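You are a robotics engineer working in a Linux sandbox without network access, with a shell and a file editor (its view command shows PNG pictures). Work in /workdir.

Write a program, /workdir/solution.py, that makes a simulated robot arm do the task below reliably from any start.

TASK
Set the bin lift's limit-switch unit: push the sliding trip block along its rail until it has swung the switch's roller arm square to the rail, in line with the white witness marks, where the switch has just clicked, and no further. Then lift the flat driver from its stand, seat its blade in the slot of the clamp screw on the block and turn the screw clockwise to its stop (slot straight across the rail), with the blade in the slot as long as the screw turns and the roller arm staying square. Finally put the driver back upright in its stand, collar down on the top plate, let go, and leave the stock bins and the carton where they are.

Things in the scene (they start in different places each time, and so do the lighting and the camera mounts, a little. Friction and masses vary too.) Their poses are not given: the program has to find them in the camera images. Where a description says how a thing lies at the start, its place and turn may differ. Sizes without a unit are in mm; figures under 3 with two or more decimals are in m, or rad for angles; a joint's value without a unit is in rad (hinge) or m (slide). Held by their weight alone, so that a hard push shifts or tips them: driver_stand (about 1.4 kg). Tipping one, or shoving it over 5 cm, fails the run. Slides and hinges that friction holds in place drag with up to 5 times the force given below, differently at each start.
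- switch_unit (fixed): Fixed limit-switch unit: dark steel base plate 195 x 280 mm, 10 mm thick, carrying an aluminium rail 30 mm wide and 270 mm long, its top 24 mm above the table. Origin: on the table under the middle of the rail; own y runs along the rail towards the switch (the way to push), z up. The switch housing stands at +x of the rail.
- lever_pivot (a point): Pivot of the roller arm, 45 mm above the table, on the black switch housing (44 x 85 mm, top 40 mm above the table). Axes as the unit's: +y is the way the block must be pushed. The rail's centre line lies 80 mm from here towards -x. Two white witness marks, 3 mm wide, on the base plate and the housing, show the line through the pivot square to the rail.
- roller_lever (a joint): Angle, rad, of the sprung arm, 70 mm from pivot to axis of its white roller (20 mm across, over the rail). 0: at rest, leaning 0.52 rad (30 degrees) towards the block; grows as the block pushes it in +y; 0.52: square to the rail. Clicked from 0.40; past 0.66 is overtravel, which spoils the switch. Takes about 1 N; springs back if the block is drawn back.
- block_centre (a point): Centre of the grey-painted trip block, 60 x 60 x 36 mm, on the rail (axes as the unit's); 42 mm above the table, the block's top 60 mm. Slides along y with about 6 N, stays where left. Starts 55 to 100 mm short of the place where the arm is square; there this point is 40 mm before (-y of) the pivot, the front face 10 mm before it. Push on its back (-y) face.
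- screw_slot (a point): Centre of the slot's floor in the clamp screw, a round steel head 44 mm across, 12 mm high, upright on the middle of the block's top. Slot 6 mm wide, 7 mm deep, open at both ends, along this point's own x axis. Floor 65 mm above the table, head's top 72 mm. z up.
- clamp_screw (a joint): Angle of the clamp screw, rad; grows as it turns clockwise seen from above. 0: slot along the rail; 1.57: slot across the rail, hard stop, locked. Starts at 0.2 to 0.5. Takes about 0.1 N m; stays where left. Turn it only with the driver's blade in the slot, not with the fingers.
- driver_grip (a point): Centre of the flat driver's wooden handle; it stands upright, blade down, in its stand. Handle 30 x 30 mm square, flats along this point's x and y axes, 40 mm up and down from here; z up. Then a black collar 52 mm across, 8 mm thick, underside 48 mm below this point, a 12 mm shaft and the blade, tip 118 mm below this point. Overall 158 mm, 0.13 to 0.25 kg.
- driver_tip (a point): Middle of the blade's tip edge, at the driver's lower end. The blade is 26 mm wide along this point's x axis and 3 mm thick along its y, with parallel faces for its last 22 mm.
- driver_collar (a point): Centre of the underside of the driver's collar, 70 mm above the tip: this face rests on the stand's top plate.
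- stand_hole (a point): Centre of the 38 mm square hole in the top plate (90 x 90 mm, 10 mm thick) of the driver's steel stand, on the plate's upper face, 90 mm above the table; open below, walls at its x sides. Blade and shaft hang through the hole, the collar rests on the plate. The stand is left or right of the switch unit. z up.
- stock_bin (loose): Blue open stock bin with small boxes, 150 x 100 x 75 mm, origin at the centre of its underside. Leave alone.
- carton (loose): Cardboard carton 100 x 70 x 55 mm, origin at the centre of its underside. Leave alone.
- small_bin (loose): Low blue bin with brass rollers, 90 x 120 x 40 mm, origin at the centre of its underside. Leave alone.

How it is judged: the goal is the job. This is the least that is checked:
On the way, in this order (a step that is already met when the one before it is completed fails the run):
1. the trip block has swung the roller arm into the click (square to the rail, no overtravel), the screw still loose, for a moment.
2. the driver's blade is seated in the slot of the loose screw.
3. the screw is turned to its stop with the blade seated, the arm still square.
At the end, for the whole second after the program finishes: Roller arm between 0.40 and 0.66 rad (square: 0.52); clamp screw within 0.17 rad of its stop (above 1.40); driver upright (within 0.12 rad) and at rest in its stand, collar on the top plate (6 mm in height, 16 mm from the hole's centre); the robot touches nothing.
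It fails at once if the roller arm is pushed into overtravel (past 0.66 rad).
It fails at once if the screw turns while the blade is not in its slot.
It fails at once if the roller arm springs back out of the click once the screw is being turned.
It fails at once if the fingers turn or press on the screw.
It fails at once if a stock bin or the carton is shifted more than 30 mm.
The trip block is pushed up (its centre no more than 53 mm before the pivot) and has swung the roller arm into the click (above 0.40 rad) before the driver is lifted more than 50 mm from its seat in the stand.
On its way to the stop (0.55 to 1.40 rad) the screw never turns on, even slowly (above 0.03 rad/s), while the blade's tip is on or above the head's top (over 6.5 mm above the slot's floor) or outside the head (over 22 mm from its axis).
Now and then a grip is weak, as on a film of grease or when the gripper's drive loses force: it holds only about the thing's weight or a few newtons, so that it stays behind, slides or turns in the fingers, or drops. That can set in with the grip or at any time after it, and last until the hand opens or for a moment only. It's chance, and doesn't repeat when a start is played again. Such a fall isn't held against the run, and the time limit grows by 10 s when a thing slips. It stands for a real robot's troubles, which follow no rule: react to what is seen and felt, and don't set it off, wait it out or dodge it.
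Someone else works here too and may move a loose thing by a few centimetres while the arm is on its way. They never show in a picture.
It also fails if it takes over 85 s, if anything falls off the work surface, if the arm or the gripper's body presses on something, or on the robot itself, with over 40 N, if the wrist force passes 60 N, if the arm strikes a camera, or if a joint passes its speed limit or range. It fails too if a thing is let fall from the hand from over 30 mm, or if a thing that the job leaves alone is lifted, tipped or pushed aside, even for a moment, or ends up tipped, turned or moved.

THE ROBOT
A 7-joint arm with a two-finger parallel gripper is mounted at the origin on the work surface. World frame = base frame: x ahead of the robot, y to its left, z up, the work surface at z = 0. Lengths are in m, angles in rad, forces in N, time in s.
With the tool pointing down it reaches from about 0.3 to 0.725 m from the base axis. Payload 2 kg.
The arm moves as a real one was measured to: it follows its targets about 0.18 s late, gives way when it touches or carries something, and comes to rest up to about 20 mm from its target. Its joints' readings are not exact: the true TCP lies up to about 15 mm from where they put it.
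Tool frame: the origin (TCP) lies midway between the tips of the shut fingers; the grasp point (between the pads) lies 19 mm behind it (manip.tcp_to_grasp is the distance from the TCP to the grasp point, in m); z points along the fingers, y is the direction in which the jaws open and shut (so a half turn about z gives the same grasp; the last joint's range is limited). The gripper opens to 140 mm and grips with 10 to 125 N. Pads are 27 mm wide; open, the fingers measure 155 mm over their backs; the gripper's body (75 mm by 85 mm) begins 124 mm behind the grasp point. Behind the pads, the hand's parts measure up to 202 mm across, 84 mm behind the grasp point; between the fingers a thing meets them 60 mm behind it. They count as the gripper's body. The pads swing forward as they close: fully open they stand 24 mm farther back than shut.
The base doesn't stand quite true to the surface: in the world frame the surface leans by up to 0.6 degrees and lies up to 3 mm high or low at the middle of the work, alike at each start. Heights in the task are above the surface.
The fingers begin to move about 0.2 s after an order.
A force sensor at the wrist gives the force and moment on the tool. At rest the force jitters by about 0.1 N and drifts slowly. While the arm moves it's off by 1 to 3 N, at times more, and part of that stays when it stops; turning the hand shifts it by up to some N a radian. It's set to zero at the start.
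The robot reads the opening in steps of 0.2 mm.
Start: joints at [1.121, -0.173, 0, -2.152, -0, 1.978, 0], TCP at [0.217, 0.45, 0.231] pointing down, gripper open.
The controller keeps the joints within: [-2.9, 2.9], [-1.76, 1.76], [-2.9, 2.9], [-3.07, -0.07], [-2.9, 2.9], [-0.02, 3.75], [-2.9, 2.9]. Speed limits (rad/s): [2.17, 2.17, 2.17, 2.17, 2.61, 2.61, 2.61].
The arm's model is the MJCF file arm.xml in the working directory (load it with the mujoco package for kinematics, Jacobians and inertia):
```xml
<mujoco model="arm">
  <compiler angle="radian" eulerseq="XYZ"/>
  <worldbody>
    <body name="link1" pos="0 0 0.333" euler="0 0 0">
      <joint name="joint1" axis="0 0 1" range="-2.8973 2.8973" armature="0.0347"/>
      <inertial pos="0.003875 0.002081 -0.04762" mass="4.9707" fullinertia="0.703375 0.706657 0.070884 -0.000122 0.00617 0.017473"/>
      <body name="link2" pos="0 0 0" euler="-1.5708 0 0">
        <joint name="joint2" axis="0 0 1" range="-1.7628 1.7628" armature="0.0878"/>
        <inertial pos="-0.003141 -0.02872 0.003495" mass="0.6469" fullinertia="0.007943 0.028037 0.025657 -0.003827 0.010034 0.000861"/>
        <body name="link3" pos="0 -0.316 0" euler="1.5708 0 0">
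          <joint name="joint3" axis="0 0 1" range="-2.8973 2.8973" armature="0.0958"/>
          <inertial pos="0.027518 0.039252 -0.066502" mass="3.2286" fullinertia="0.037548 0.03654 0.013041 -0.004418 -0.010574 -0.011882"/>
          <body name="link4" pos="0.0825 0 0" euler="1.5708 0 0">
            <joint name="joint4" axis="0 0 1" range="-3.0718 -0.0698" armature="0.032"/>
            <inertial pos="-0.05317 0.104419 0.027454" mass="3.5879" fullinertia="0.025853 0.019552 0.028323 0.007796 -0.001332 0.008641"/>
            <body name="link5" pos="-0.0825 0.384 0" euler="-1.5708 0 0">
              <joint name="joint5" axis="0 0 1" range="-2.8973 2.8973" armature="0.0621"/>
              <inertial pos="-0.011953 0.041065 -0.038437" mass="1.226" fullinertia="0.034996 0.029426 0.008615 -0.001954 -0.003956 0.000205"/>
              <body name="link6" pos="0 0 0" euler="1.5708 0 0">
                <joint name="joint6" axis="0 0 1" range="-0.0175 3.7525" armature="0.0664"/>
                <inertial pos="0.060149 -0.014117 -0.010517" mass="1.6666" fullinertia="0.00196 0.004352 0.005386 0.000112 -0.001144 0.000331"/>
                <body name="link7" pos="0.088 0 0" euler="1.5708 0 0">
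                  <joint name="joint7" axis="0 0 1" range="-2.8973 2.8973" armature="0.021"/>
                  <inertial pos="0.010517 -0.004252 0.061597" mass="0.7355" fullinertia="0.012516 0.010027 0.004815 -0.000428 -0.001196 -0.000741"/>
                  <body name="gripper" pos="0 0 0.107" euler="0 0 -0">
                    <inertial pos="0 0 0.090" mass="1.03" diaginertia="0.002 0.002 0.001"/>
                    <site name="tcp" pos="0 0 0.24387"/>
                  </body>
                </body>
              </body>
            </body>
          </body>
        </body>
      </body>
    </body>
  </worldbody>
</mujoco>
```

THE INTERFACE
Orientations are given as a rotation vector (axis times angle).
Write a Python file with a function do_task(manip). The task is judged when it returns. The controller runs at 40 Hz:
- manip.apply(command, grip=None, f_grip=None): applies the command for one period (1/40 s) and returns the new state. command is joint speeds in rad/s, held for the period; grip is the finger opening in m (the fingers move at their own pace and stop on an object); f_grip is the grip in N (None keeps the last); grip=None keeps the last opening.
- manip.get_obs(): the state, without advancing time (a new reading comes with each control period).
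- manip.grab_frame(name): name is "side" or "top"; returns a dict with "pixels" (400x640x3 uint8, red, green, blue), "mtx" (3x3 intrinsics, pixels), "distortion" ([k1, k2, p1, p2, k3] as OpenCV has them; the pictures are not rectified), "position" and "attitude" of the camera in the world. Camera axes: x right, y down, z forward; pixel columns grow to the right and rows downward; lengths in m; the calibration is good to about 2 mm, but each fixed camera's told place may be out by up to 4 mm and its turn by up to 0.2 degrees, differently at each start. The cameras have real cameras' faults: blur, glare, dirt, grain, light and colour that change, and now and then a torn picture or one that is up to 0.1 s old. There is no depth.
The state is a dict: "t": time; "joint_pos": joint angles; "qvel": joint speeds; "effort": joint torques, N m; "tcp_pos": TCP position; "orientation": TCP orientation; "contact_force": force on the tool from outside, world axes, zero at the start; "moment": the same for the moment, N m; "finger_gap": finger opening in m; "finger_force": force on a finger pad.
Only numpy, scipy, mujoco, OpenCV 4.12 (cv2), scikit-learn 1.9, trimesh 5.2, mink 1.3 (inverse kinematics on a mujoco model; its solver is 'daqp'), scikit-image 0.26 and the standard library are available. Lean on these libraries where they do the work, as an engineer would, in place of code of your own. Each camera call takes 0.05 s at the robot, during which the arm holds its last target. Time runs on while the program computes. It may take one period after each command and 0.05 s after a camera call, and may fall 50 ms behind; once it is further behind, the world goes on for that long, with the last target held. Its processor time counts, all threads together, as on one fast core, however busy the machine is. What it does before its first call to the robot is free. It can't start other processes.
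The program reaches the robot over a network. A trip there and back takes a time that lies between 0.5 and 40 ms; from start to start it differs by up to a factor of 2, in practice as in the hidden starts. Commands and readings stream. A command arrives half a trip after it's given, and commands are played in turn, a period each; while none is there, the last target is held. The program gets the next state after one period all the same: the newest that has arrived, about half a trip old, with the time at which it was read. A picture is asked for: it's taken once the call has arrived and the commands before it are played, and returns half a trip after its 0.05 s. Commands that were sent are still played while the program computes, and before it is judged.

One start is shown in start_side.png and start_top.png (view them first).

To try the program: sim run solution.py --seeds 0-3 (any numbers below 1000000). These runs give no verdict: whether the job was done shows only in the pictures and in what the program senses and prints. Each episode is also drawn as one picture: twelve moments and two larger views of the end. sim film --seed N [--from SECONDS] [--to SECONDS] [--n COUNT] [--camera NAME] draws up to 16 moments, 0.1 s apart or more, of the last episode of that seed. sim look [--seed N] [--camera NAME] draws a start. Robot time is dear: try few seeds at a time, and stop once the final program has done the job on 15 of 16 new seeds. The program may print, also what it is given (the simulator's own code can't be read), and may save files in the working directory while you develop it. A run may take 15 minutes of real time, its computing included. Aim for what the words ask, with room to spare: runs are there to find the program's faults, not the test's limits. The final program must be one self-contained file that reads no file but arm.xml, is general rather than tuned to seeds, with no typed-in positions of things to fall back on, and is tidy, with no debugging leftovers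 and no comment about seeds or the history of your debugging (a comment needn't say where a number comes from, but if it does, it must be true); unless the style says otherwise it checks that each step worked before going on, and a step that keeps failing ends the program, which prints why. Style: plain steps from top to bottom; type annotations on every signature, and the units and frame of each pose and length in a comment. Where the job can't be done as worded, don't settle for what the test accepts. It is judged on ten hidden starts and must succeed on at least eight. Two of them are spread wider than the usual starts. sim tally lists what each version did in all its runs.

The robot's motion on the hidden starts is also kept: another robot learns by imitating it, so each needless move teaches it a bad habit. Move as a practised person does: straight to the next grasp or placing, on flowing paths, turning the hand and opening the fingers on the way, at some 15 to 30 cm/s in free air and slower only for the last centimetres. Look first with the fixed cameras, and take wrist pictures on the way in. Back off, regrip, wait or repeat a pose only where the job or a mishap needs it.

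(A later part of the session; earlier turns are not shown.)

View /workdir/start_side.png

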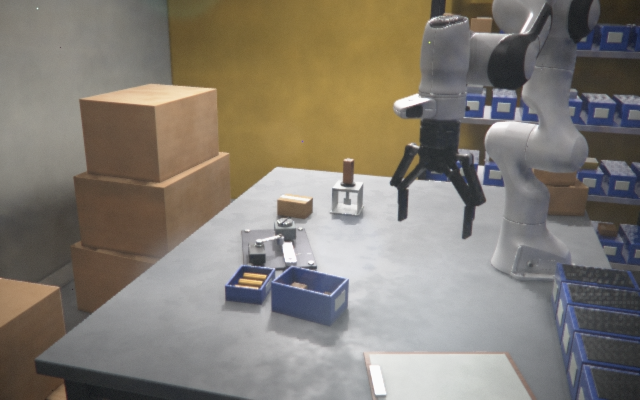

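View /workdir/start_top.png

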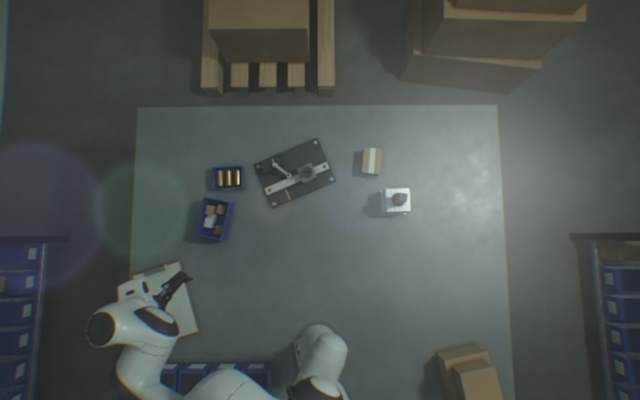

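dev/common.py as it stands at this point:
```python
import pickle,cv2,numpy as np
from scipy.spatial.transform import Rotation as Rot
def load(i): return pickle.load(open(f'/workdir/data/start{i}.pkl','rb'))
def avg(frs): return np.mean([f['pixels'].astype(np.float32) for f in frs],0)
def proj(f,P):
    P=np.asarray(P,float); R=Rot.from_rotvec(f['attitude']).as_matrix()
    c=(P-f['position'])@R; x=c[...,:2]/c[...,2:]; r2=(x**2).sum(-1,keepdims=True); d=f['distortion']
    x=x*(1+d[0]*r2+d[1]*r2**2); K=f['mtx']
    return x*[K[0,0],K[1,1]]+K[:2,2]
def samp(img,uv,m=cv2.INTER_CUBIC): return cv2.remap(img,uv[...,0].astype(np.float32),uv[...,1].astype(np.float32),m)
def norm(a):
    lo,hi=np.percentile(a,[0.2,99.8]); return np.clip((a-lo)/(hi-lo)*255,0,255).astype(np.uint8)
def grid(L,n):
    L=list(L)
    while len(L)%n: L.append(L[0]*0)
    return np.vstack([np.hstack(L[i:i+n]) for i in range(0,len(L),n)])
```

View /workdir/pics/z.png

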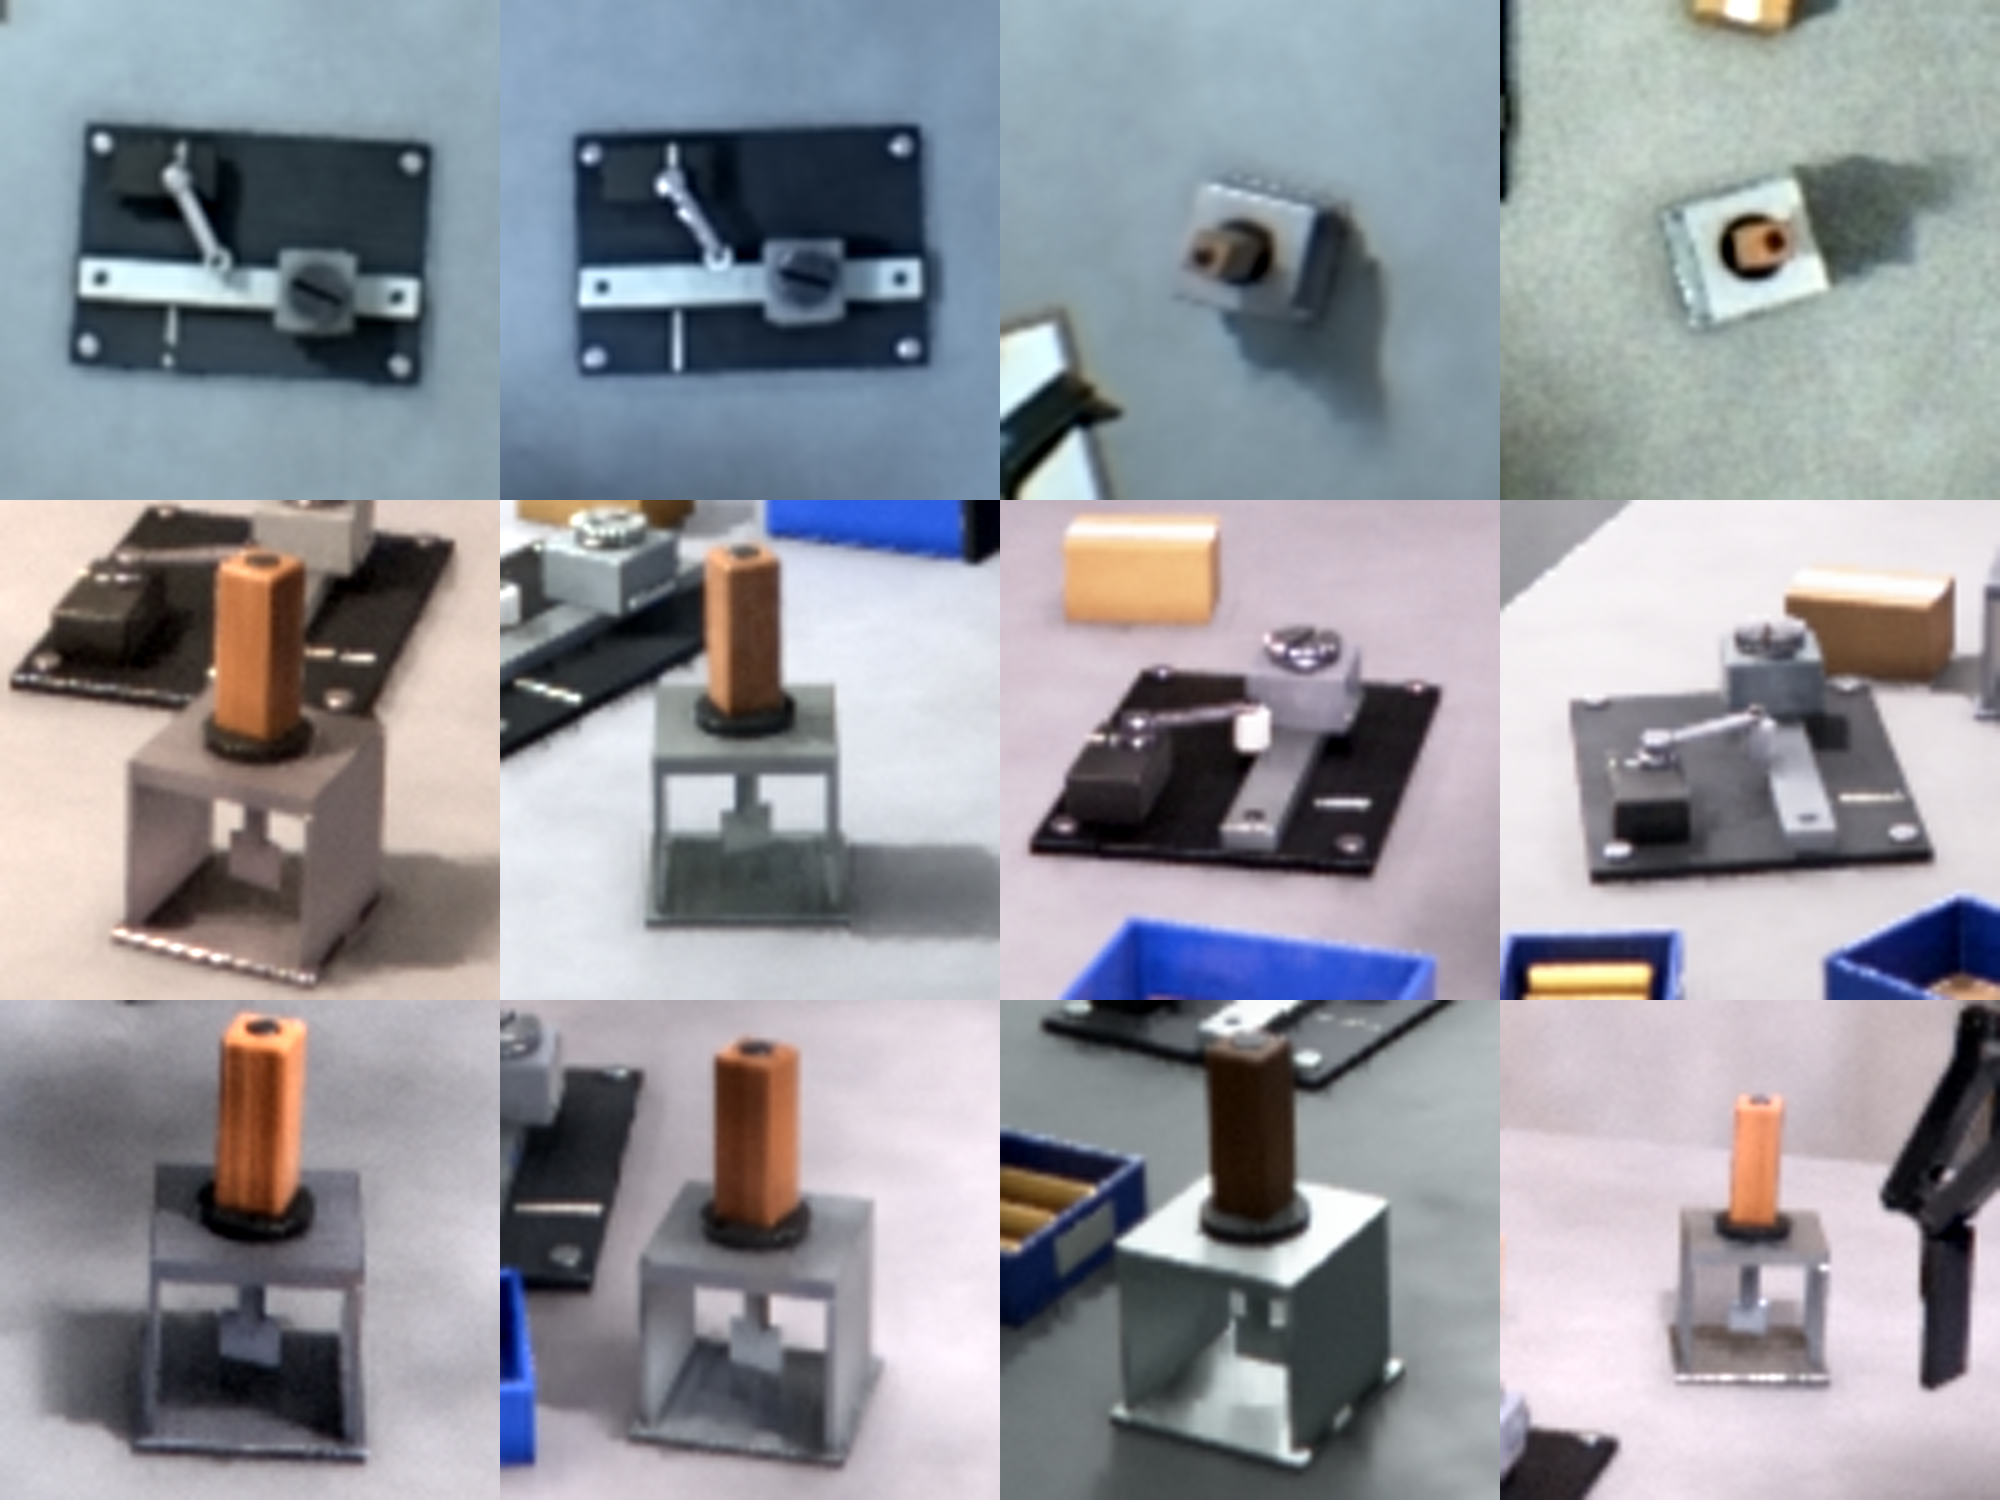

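```bash
cd /workdir; cat > dev/ident.py <<'E'
import pickle, time, numpy as np, mujoco
from scipy.spatial.transform import Rotation as Rot
m=mujoco.MjModel.from_xml_path('arm.xml'); d=mujoco.MjData(m)
def ik(q,p,yaw):
    q=q.copy(); R=Rot.from_euler('xz',[np.pi,yaw]).as_matrix()
    for i in range(6):
        d.qpos[:]=q; mujoco.mj_kinematics(m,d); mujoco.mj_comPos(m,d)
        J=np.zeros((6,7)); mujoco.mj_jacSite(m,d,J[:3],J[3:],0); J[:,2]=0
        e=np.r_[p-d.site_xpos[0],Rot.from_matrix(R@d.site_xmat[0].reshape(3,3).T).as_rotvec()]
        q+=np.linalg.pinv(J)@e
    return q
def do_task(manip):
    o=manip.get_obs(); q=o['joint_pos'].copy(); cur=np.r_[o['tcp_pos'],1.121]; log=[]; pics=[]
    def pic():
        pics.append((manip.get_obs(),{n:[manip.grab_frame(n) for i in range(2)] for n in ('top','side')}))
    pic()
    for tgt,T,g in [((.45,.33,.23,0),1.6,.06),((.45,.0,.23,0),1.6,0),((.36,-.05,.06,0),1.4,0),((.36,-.05,.06,1.57),1.4,0),((.36,-.0,.06,1.57),2.5,0),((.38,-.0,.2,1.57),1,0),((.6,0,.17,.8),1.4,0),((.6,0,.17,-.6),1.4,0),((.61,0,.17,-.6),1.4,0),((.45,-.33,.28,0),1.8,.03)]:
        n=int(T*40); tgt=np.array(tgt)
        for k in range(n+24):
            s=min(1,(k+1)/n); s=s**3*(10-15*s+6*s*s); x=cur+(tgt-cur)*s
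            qn=ik(q,x[:3],x[3]); o=manip.apply((qn-q)*40,grip=g); q=qn; log.append((q.copy(),x,o))
        cur=tgt; print(tgt,np.round((o['tcp_pos']-tgt[:3])*1e3,1),np.round(o['joint_pos']-q,4),o['contact_force'].round(2),o['moment'].round(3)); pic()
    pickle.dump((log,pics),open('/workdir/data/id_%d.pkl'%time.time_ns(),'wb'))
E
for s in 5 9 3; do sim run dev/ident.py --seeds $s; mv data/id_* data/ident$s.pkl; done; ls pics
```

```text
seed 5: ran (26.09 s)
  peaks (forces smoothed over 0.04 s; joint_speed as a share of its limit): {'wrist_N': 1.68, 'joint_speed': 0.78}
  printed:
    [0.45 0.33 0.23 0.  ] [-1.4 -1.4 -4.1] [ 0.0055 -0.0143 -0.0061 -0.0304  0.      0.0268 -0.0195] [ 0.37 -0.14 -0.12] [ 0.005  0.061 -0.006]
    [0.45 0.   0.23 0.  ] [ 4.3  1.8 -3.2] [ 0.0111  0.0235 -0.0081  0.0159 -0.     -0.0003  0.0238] [ 0.71 -0.27  0.22] [-0.02   0.009 -0.016]
    [ 0.36 -0.05  0.06  0.  ] [-1.1  4.2 -1.7] [ 0.0168  0.0112 -0.0081  0.0083 -0.     -0.0102  0.0273] [ 0.56 -0.48 -0.2 ] [-0.035  0.007 -0.016]
    [ 0.36 -0.05  0.06  1.57] [-1.2  3.3 -1.7] [ 0.0142  0.0112 -0.0081  0.0083  0.     -0.0102  0.026 ] [-0.11 -0.16  0.31] [-0.075 -0.057  0.008]
    [ 0.36 -0.    0.06  1.57] [-0.3 -2.9 -3. ] [-0.005   0.0227 -0.0046  0.0152  0.     -0.009  -0.0247] [-0.01 -0.36  0.08] [-0.073 -0.076  0.013]
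    [ 0.38 -0.    0.2   1.57] [ 1.3 -3.  -5.1] [-0.0048 -0.0008 -0.0046 -0.0162  0.      0.0243 -0.0242] [-0.18 -0.33 -0.07] [-0.074 -0.012  0.004]
    [0.6  0.   0.17 0.8 ] [-0.6 -2.2 -4.4] [-0.0004 -0.0103 -0.0031 -0.0288  0.      0.0314 -0.0213] [ 0.07 -0.22  0.02] [-0.076  0.049  0.008]
    [ 0.6   0.    0.17 -0.6 ] [-0.6 -0.9 -4.4] [ 0.0009 -0.0103 -0.0023 -0.0287  0.      0.0313 -0.0201] [ 0.77 -0.48  0.27] [ 0.007  0.062 -0.027]
    [ 0.61  0.    0.17 -0.6 ] [-1.9 -0.9 -2.8] [ 0.0009 -0.0181 -0.0023 -0.0359  0.      0.0332 -0.0199] [ 0.76 -0.6   0.19] [ 0.012  0.051 -0.037]
    [ 0.45 -0.33  0.28  0.  ] [-0.4  1.9 -3.8] [ 0.0098 -0.0189 -0.0075 -0.0356  0.      0.031   0.0231] [ 0.43 -0.4   0.06] [-0.044  0.074 -0.008]
seed 5 drawn, picture: /workdir/pics/film_17_5.png
1 run
seed 9: ran (26.73 s)
  peaks (forces smoothed over 0.04 s; joint_speed as a share of its limit): {'wrist_N': 1.68, 'joint_speed': 0.78}
  printed:
    [0.45 0.33 0.23 0.  ] [-1.4 -1.4 -4.1] [ 0.0055 -0.0143 -0.0061 -0.0304  0.      0.0267 -0.0196] [-0.81 -0.07 -0.24] [0.014 0.078 0.013]
    [0.45 0.   0.23 0.  ] [ 4.2  1.8 -3.2] [ 0.0111  0.0235 -0.0081  0.0158  0.     -0.0003  0.0237] [-0.11 -0.56 -0.01] [-0.008  0.045  0.009]
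    [ 0.36 -0.05  0.06  0.  ] [-1.1  4.2 -1.7] [ 0.0168  0.0112 -0.0081  0.0083  0.     -0.0102  0.0273] [-0.56 -0.49 -0.11] [-0.016  0.034  0.016]
    [ 0.36 -0.05  0.06  1.57] [-1.2  3.3 -1.7] [ 0.0142  0.0112 -0.0081  0.0083  0.     -0.0102  0.026 ] [ 0.13 -0.03 -0.03] [-0.059 -0.069 -0.003]
    [ 0.36 -0.    0.06  1.57] [-0.3 -2.9 -3. ] [-0.005   0.0227 -0.0046  0.0152  0.     -0.009  -0.0247] [-0.3  -0.24 -0.1 ] [-0.04  -0.075  0.002]
    [ 0.38 -0.    0.2   1.57] [ 1.3 -3.  -5.1] [-0.0048 -0.0008 -0.0046 -0.0162 -0.      0.0243 -0.0242] [-0.2  -0.02 -0.25] [-0.045 -0.026 -0.003]
    [0.6  0.   0.17 0.8 ] [-0.6 -2.2 -4.4] [-0.0004 -0.0103 -0.0031 -0.0288  0.      0.0314 -0.0213] [-0.2  -0.32  0.13] [-0.054  0.049  0.008]
    [ 0.6   0.    0.17 -0.6 ] [-0.6 -0.9 -4.4] [ 0.0009 -0.0103 -0.0023 -0.0287  0.      0.0313 -0.0202] [-0.85 -0.6   0.02] [0.045 0.086 0.013]
    [ 0.61  0.    0.17 -0.6 ] [-1.9 -0.9 -2.8] [ 0.0009 -0.0181 -0.0023 -0.0359  0.      0.0331 -0.02  ] [-0.86 -0.35 -0.35] [0.038 0.103 0.017]
    [ 0.45 -0.33  0.28  0.  ] [-0.4  1.9 -3.8] [ 0.0098 -0.0189 -0.0075 -0.0356  0.      0.0309  0.0231] [-0.52 -0.58  0.  ] [-0.011  0.115  0.015]
seed 9 drawn, picture: /workdir/pics/film_18_9.png
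1 run
seed 3: ran (26.02 s)
  peaks (forces smoothed over 0.04 s; joint_speed as a share of its limit): {'wrist_N': 1.68, 'joint_speed': 0.78}
  printed:
    [0.45 0.33 0.23 0.  ] [-1.4 -1.4 -4.1] [ 0.0055 -0.0143 -0.0061 -0.0304  0.      0.0268 -0.0196] [-0.23 -0.45 -0.37] [ 0.014  0.095 -0.007]
    [0.45 0.   0.23 0.  ] [ 4.2  1.8 -3.2] [ 0.0111  0.0235 -0.0081  0.0159  0.     -0.0003  0.0237] [-0.15 -0.17 -0.03] [-0.016  0.059  0.004]
    [ 0.36 -0.05  0.06  0.  ] [-1.1  4.3 -1.7] [ 0.0168  0.0112 -0.0081  0.0083  0.     -0.0102  0.0273] [-0.29 -0.3  -0.32] [-0.021  0.047 -0.006]
    [ 0.36 -0.05  0.06  1.57] [-1.2  3.3 -1.7] [ 0.0142  0.0112 -0.0081  0.0083  0.     -0.0102  0.0259] [-0.33 -0.1  -0.06] [-0.061 -0.062  0.006]
    [ 0.36 -0.    0.06  1.57] [-0.3 -2.9 -3. ] [-0.0049  0.0227 -0.0046  0.0152  0.     -0.009  -0.0247] [-0.14 -0.2  -0.27] [-0.058 -0.077  0.   ]
    [ 0.38 -0.    0.2   1.57] [ 1.3 -3.  -5.1] [-0.0048 -0.0008 -0.0046 -0.0162  0.      0.0243 -0.0242] [-0.48 -0.01 -0.37] [-0.049 -0.011  0.005]
    [0.6  0.   0.17 0.8 ] [-0.6 -2.2 -4.4] [-0.0004 -0.0103 -0.0031 -0.0288  0.      0.0314 -0.0213] [-0.19  0.2  -0.55] [-0.056  0.051 -0.003]
    [ 0.6   0.    0.17 -0.6 ] [-0.6 -0.9 -4.4] [ 0.0009 -0.0103 -0.0023 -0.0287 -0.      0.0313 -0.0201] [-0.08 -0.7  -0.12] [ 0.035  0.1   -0.001]
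    [ 0.61  0.    0.17 -0.6 ] [-1.9 -0.9 -2.8] [ 0.0009 -0.0181 -0.0023 -0.0359  0.      0.0331 -0.02  ] [-0.01 -0.4  -0.07] [ 0.03   0.102 -0.   ]
    [ 0.45 -0.33  0.28  0.  ] [-0.4  1.9 -3.8] [ 0.0098 -0.0189 -0.0075 -0.0356  0.      0.0309  0.0231] [-0.06 -0.13 -0.2 ] [-0.018  0.119  0.002]
seed 3 drawn, picture: /workdir/pics/film_19_3.png
1 run
film_17_5.png
film_18_9.png
film_19_3.png
look_1.png
ms.png
mt.png
z.png
```

```bash
cd /workdir; python -c "import matplotlib; print(matplotlib.__version__)"; cat > dev/idan.py <<'E'
from common import *
import mujoco
np.set_printoptions(precision=3,suppress=True,linewidth=170)
m=mujoco.MjModel.from_xml_path('/workdir/arm.xml'); d=mujoco.MjData(m)
log,pics=pickle.load(open('/workdir/data/ident5.pkl','rb'))
Qd=np.array([l[0] for l in log]);Q=np.array([l[2]['joint_pos'] for l in log]);V=np.array([l[2]['qvel'] for l in log]);E=np.array([l[2]['effort'] for l in log]);t=np.array([l[2]['t'] for l in log])
print(np.diff(t)[:100])
G=[];Js=[];Ms=[]
for q,v in zip(Q,V):
    d.qpos[:]=q;d.qvel[:]=v;mujoco.mj_forward(m,d);G.append(d.qfrc_bias.copy());J=np.zeros((6,7));mujoco.mj_jacBody(m,d,J[:3],J[3:],m.body('gripper').id);Js.append(J)
G=np.array(G);T=E-G
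for lag in [0,1,1.5,2,2.5,3,3.5,4,5]:
    A=[];b=[]
    for k in range(6,len(Q)):
        qd=np.array([np.interp(k-lag,np.arange(len(Q)),Qd[:,j]) for j in range(7)])
        e=qd-Q[k];J=Js[k];v=V[k]
        A.append(np.c_[np.diag(e),J[:3].T@J[:3]@e,J[3:].T@J[3:]@e,-np.diag(v),-J[:3].T@J[:3]@v,-J[3:].T@J[3:]@v,np.eye(7)]);b.append(T[k])
    A=np.vstack(A);b=np.hstack(b);x=np.linalg.lstsq(A,b,rcond=None)[0];print(lag,(A@x-b).reshape(-1,7).std(0),'\n',x)
for k in range(88,176,3): print(k,(Qd-Q)[k],V[k],T[k])
print(Q[-12:].std(0))
print([round(l[2]['finger_gap'],4) for l in log[:130:2]])
E
python dev/idan.py
cat > dev/z2.py <<'E'
from common import *
L=[]
for s in (5,9,3):
  log,pics=pickle.load(open(f'/workdir/data/ident{s}.pkl','rb'))
  for o,p in pics+pics[:1]:
    f=p['side'][0];uv=proj(f,o['tcp_pos']);g=np.stack(np.meshgrid(np.arange(-160,160)/5,np.arange(-250,50)/5),-1)+uv
    a=norm(samp(avg(p['side']),g)[...,::-1].clip(0)**.6);cv2.drawMarker(a,(160,250),(0,0,255),0,12,1);L.append(a)
cv2.imwrite('/workdir/pics/z.png',grid(L,6))
cv2.imwrite('/workdir/pics/z2.png',grid([p['top'][0]['pixels'][...,::-1] for o,p in pics],3))
E
python dev/z2.py
```

View /workdir/pics/z.png

View /workdir/pics/z2.png

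```text
[0.025 0.025 0.025 0.025 0.025 0.025 0.025 0.025 0.025 0.025 0.025 0.025 0.025 0.025 0.025 0.025 0.025 0.025 0.025 0.025 0.025 0.025 0.025 0.025 0.025 0.025 0.025 0.025
 0.025 0.025 0.025 0.025 0.025 0.025 0.025 0.025 0.025 0.025 0.025 0.025 0.025 0.025 0.025 0.025 0.025 0.025 0.025 0.025 0.025 0.025 0.025 0.025 0.025 0.025 0.025 0.025
 0.025 0.025 0.025 0.025 0.025 0.025 0.025 0.025 0.025 0.025 0.025 0.025 0.025 0.025 0.025 0.025 0.025 0.025 0.025 0.025 0.025 0.025 0.025 0.025 0.025 0.025 0.025 0.025
 0.025 0.025 0.025 0.325 0.025 0.025 0.025 0.025 0.025 0.025 0.025 0.025 0.025 0.025 0.025 0.025]
0 [0.177 0.276 0.101 0.406 0.149 0.236 0.267] 
 [  24.924   23.533   57.896   19.611 3290.144   21.249    9.376  183.657    1.154    4.681    5.233  -12.868    4.783   -4.002    3.31     1.5     27.13     0.354
    0.115   -1.119    0.126    0.68     0.041    0.109    0.077]
1 [0.139 0.229 0.087 0.321 0.132 0.184 0.218] 
 [  27.663   25.154   58.406   21.851 2886.785   23.916   11.575  230.555    2.581    4.632    5.508  -11.188    5.209   -4.047    3.392    1.758   30.798    0.587
    0.117   -1.034    0.119    0.599    0.037    0.123    0.063]
1.5 [0.122 0.207 0.084 0.277 0.12  0.155 0.188] 
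 [  28.782   25.811   58.031   22.793 2641.216   25.047   12.543  258.724    3.655    4.506    5.613  -10.294    5.348   -3.838    3.341    1.823   32.522    0.743
    0.117   -0.985    0.119    0.553    0.034    0.126    0.056]
2 [0.103 0.183 0.084 0.229 0.105 0.123 0.15 ] 
 [  29.867   26.275   57.429   23.583 2346.695   26.047   13.347  293.094    5.121    4.343    5.707   -9.187    5.459   -3.329    3.239    1.84    34.499    0.94
    0.117   -0.926    0.12     0.5      0.031    0.125    0.048]
2.5 [0.09  0.164 0.088 0.186 0.089 0.093 0.11 ] 
 [  30.566   26.666   56.973   24.107 2045.491   26.834   13.768  329.237    6.715    4.087    5.784   -8.125    5.482   -2.532    3.066    1.771   35.872    1.121
    0.115   -0.865    0.119    0.446    0.027    0.122    0.042]
3 [0.085 0.15  0.099 0.151 0.07  0.064 0.065] 
 [  30.992   26.927   57.761   24.291 1722.85    27.535   13.814  371.968    8.546    3.774    5.878   -6.896    5.451   -1.329    2.857    1.635   37.223    1.298
    0.111   -0.795    0.109    0.386    0.023    0.116    0.038]
3.5 [0.097 0.146 0.116 0.142 0.056 0.047 0.03 ] 
 [  30.643   27.375   60.698   24.028 1450.748   28.224   13.532  413.557   10.031    3.35     5.99    -5.946    5.304   -0.079    2.616    1.444   37.425    1.384
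    0.103   -0.726    0.087    0.331    0.019    0.111    0.035]
4 [0.128 0.155 0.141 0.168 0.049 0.049 0.044] 
 [  29.351   28.044   67.889   23.153 1233.294   29.118   13.048  459.127   11.182    2.834    6.166   -5.084    5.07     1.211    2.378    1.229   37.088    1.394
    0.087   -0.65     0.039    0.276    0.016    0.106    0.034]
5 [0.22  0.216 0.198 0.287 0.059 0.085 0.115] 
 [  23.389   30.754   93.38    19.841 1108.249   31.618   12.417  535.447   11.208    1.616    6.592   -4.485    4.311    2.202    1.892    0.837   32.093    1.115
    0.034   -0.521   -0.122    0.2      0.011    0.111    0.036]
88 [-0.006  0.014  0.006  0.03  -0.    -0.027  0.019] [-0.001 -0.001  0.002  0.     0.     0.     0.   ] [-0.171 -0.891  0.353  2.131  0.138 -0.412  0.508]
91 [-0.007  0.013  0.006  0.029  0.    -0.026  0.018] [-0.    -0.001 -0.    -0.    -0.    -0.    -0.001] [-0.172 -0.9    0.366  2.132  0.133 -0.412  0.507]
94 [-0.011  0.008  0.006  0.023 -0.    -0.025  0.014] [ 0.001 -0.002 -0.    -0.001 -0.001  0.001  0.001] [-0.273 -0.936  0.28   2.091  0.124 -0.414  0.504]
97 [-0.02  -0.003  0.006  0.009 -0.    -0.023  0.005] [ 0.001 -0.001  0.001 -0.001  0.001 -0.001  0.001] [-0.82  -1.132 -0.132  1.859  0.08  -0.461  0.471]
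100 [-0.034 -0.021  0.006 -0.011 -0.    -0.02  -0.01 ] [-0.019  0.     0.002  0.002 -0.001  0.001 -0.   ] [-1.724 -1.584 -0.832  1.344 -0.02  -0.538  0.353]
103 [-0.053 -0.045  0.006 -0.04  -0.    -0.015 -0.032] [-0.073  0.002  0.003  0.    -0.001 -0.002 -0.   ] [-2.458 -2.363 -1.387  0.494 -0.162 -0.667  0.065]
106 [-0.073 -0.074  0.006 -0.073 -0.    -0.01  -0.061] [-0.155 -0.018  0.003 -0.028 -0.    -0.013 -0.   ] [-2.923 -3.483 -1.723 -0.302 -0.338 -0.728 -0.41 ]
109 [-0.095 -0.103  0.006 -0.105 -0.    -0.005 -0.093] [-0.255 -0.103  0.003 -0.141 -0.002 -0.    -0.139] [-3.344 -4.374 -2.103 -0.339 -0.429 -0.722 -0.611]
112 [-0.114 -0.127  0.006 -0.129 -0.    -0.002 -0.119] [-0.37  -0.216  0.003 -0.27  -0.002 -0.    -0.31 ] [-3.548 -4.842 -2.366 -0.053 -0.442 -0.602 -0.59 ]
115 [-0.132 -0.143  0.006 -0.143 -0.     0.001 -0.139] [-0.489 -0.326  0.002 -0.375 -0.    -0.001 -0.452] [-3.433 -4.794 -2.39   0.192 -0.437 -0.494 -0.578]
118 [-0.145 -0.148  0.006 -0.147 -0.     0.002 -0.155] [-0.594 -0.413  0.001 -0.447 -0.001  0.002 -0.569] [-3.099 -4.348 -2.258  0.317 -0.421 -0.416 -0.57 ]
121 [-0.155 -0.145  0.006 -0.142 -0.     0.002 -0.166] [-0.679 -0.464 -0.    -0.479 -0.    -0.001 -0.663] [-2.687 -3.692 -2.028  0.341 -0.386 -0.382 -0.545]
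124 [-0.159 -0.134  0.006 -0.13  -0.     0.002 -0.171] [-0.74  -0.478 -0.002 -0.48  -0.    -0.001 -0.732] [-2.239 -2.999 -1.728  0.337 -0.355 -0.344 -0.521]
127 [-0.158 -0.117  0.007 -0.113 -0.     0.002 -0.171] [-0.78  -0.457 -0.005 -0.452 -0.002 -0.001 -0.771] [-1.727 -2.375 -1.317  0.335 -0.319 -0.304 -0.505]
130 [-0.152 -0.098  0.007 -0.093 -0.     0.001 -0.164] [-0.786 -0.408 -0.006 -0.399 -0.003 -0.001 -0.78 ] [-1.156 -1.933 -0.82   0.357 -0.284 -0.251 -0.492]
133 [-0.139 -0.078  0.008 -0.073 -0.     0.001 -0.152] [-0.76  -0.337 -0.005 -0.332 -0.002 -0.    -0.755] [-0.569 -1.673 -0.289  0.381 -0.238 -0.194 -0.475]
136 [-0.121 -0.06   0.008 -0.056 -0.     0.    -0.135] [-0.704 -0.259 -0.003 -0.259  0.001  0.    -0.701] [-0.028 -1.591  0.22   0.387 -0.206 -0.124 -0.474]
139 [-0.1   -0.045  0.008 -0.041 -0.     0.    -0.114] [-0.619 -0.184  0.    -0.185 -0.001  0.002 -0.615] [ 0.431 -1.664  0.658  0.382 -0.165 -0.074 -0.468]
142 [-0.077 -0.035  0.008 -0.03  -0.     0.    -0.091] [-0.511 -0.118  0.001 -0.122 -0.001 -0.    -0.505] [ 0.752 -1.841  0.994  0.355 -0.134 -0.032 -0.464]
145 [-0.054 -0.028  0.008 -0.023 -0.     0.    -0.068] [-0.388 -0.064 -0.001 -0.073  0.     0.001 -0.388] [ 0.897 -2.05   1.21   0.312 -0.108 -0.005 -0.456]
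148 [-0.034 -0.025  0.008 -0.019 -0.     0.    -0.049] [-0.264 -0.027 -0.001 -0.037 -0.001 -0.    -0.266] [ 0.887 -2.273  1.293  0.267 -0.102  0.019 -0.461]
151 [-0.02  -0.024  0.008 -0.017 -0.     0.    -0.034] [-0.147 -0.006  0.    -0.015 -0.001  0.    -0.153] [ 0.691 -2.46   1.234  0.236 -0.104  0.02  -0.464]
154 [-0.013 -0.024  0.008 -0.016 -0.     0.    -0.026] [-0.053  0.     0.001 -0.006 -0.     0.    -0.061] [ 0.295 -2.552  0.999  0.235 -0.128  0.031 -0.476]
157 [-0.011 -0.024  0.008 -0.016 -0.     0.    -0.024] [ 0.002 -0.001  0.003 -0.004 -0.    -0.001 -0.004] [-0.188 -2.544  0.678  0.205 -0.158  0.033 -0.506]
160 [-0.011 -0.023  0.008 -0.016 -0.     0.    -0.024] [ 0.     0.     0.001 -0.001 -0.001  0.002 -0.   ] [-0.232 -2.539  0.596  0.191 -0.163  0.025 -0.506]
163 [-0.011 -0.023  0.008 -0.016 -0.     0.    -0.024] [-0.001 -0.    -0.    -0.001  0.001  0.    -0.001] [-0.216 -2.533  0.632  0.178 -0.166  0.025 -0.514]
166 [-0.011 -0.023  0.008 -0.016 -0.     0.    -0.024] [ 0.001 -0.     0.001 -0.     0.001 -0.001 -0.001] [-0.215 -2.539  0.633  0.18  -0.167  0.027 -0.506]
169 [-0.011 -0.024  0.008 -0.016 -0.     0.    -0.024] [-0.    -0.001 -0.001  0.001 -0.001 -0.     0.   ] [-0.215 -2.538  0.624  0.178 -0.164  0.022 -0.511]
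172 [-0.011 -0.024  0.008 -0.016 -0.     0.    -0.024] [-0.001 -0.     0.001 -0.002 -0.     0.    -0.   ] [-0.212 -2.53   0.63   0.185 -0.162  0.026 -0.514]
175 [-0.011 -0.023  0.008 -0.016  0.     0.    -0.024] [-0.001  0.     0.001 -0.001  0.001 -0.001 -0.   ] [-0.217 -2.53   0.63   0.18  -0.162  0.028 -0.514]
[0. 0. 0. 0. 0. 0. 0.]
[0.1401, 0.1401, 0.1401, 0.1401, 0.1401, 0.13, 0.1176, 0.1052, 0.0926, 0.0802, 0.0676, 0.0603, 0.0601, 0.0601, 0.0601, 0.0601, 0.0601, 0.0601, 0.0601, 0.0601, 0.0601, 0.0601, 0.0601, 0.0601, 0.0601, 0.0601, 0.0601, 0.0601, 0.0601, 0.0601, 0.0601, 0.0601, 0.0601, 0.0601, 0.0601, 0.0601, 0.0601, 0.0601, 0.0601, 0.0601, 0.0601, 0.0601, 0.0601, 0.0601, 0.0601, 0.0601, 0.0601, 0.0601, 0.0601, 0.05, 0.0376, 0.0252, 0.0126, 0.0014, 0.0, 0.0, 0.0, 0.0, 0.0, 0.0, 0.0, 0.0, 0.0, 0.0, 0.0]
Traceback (most recent call last):
  File "<string>", line 1, in <module>
    import matplotlib; print(matplotlib.__version__)
    ^^^^^^^^^^^^^^^^^
ModuleNotFoundError: No module named 'matplotlib'
```

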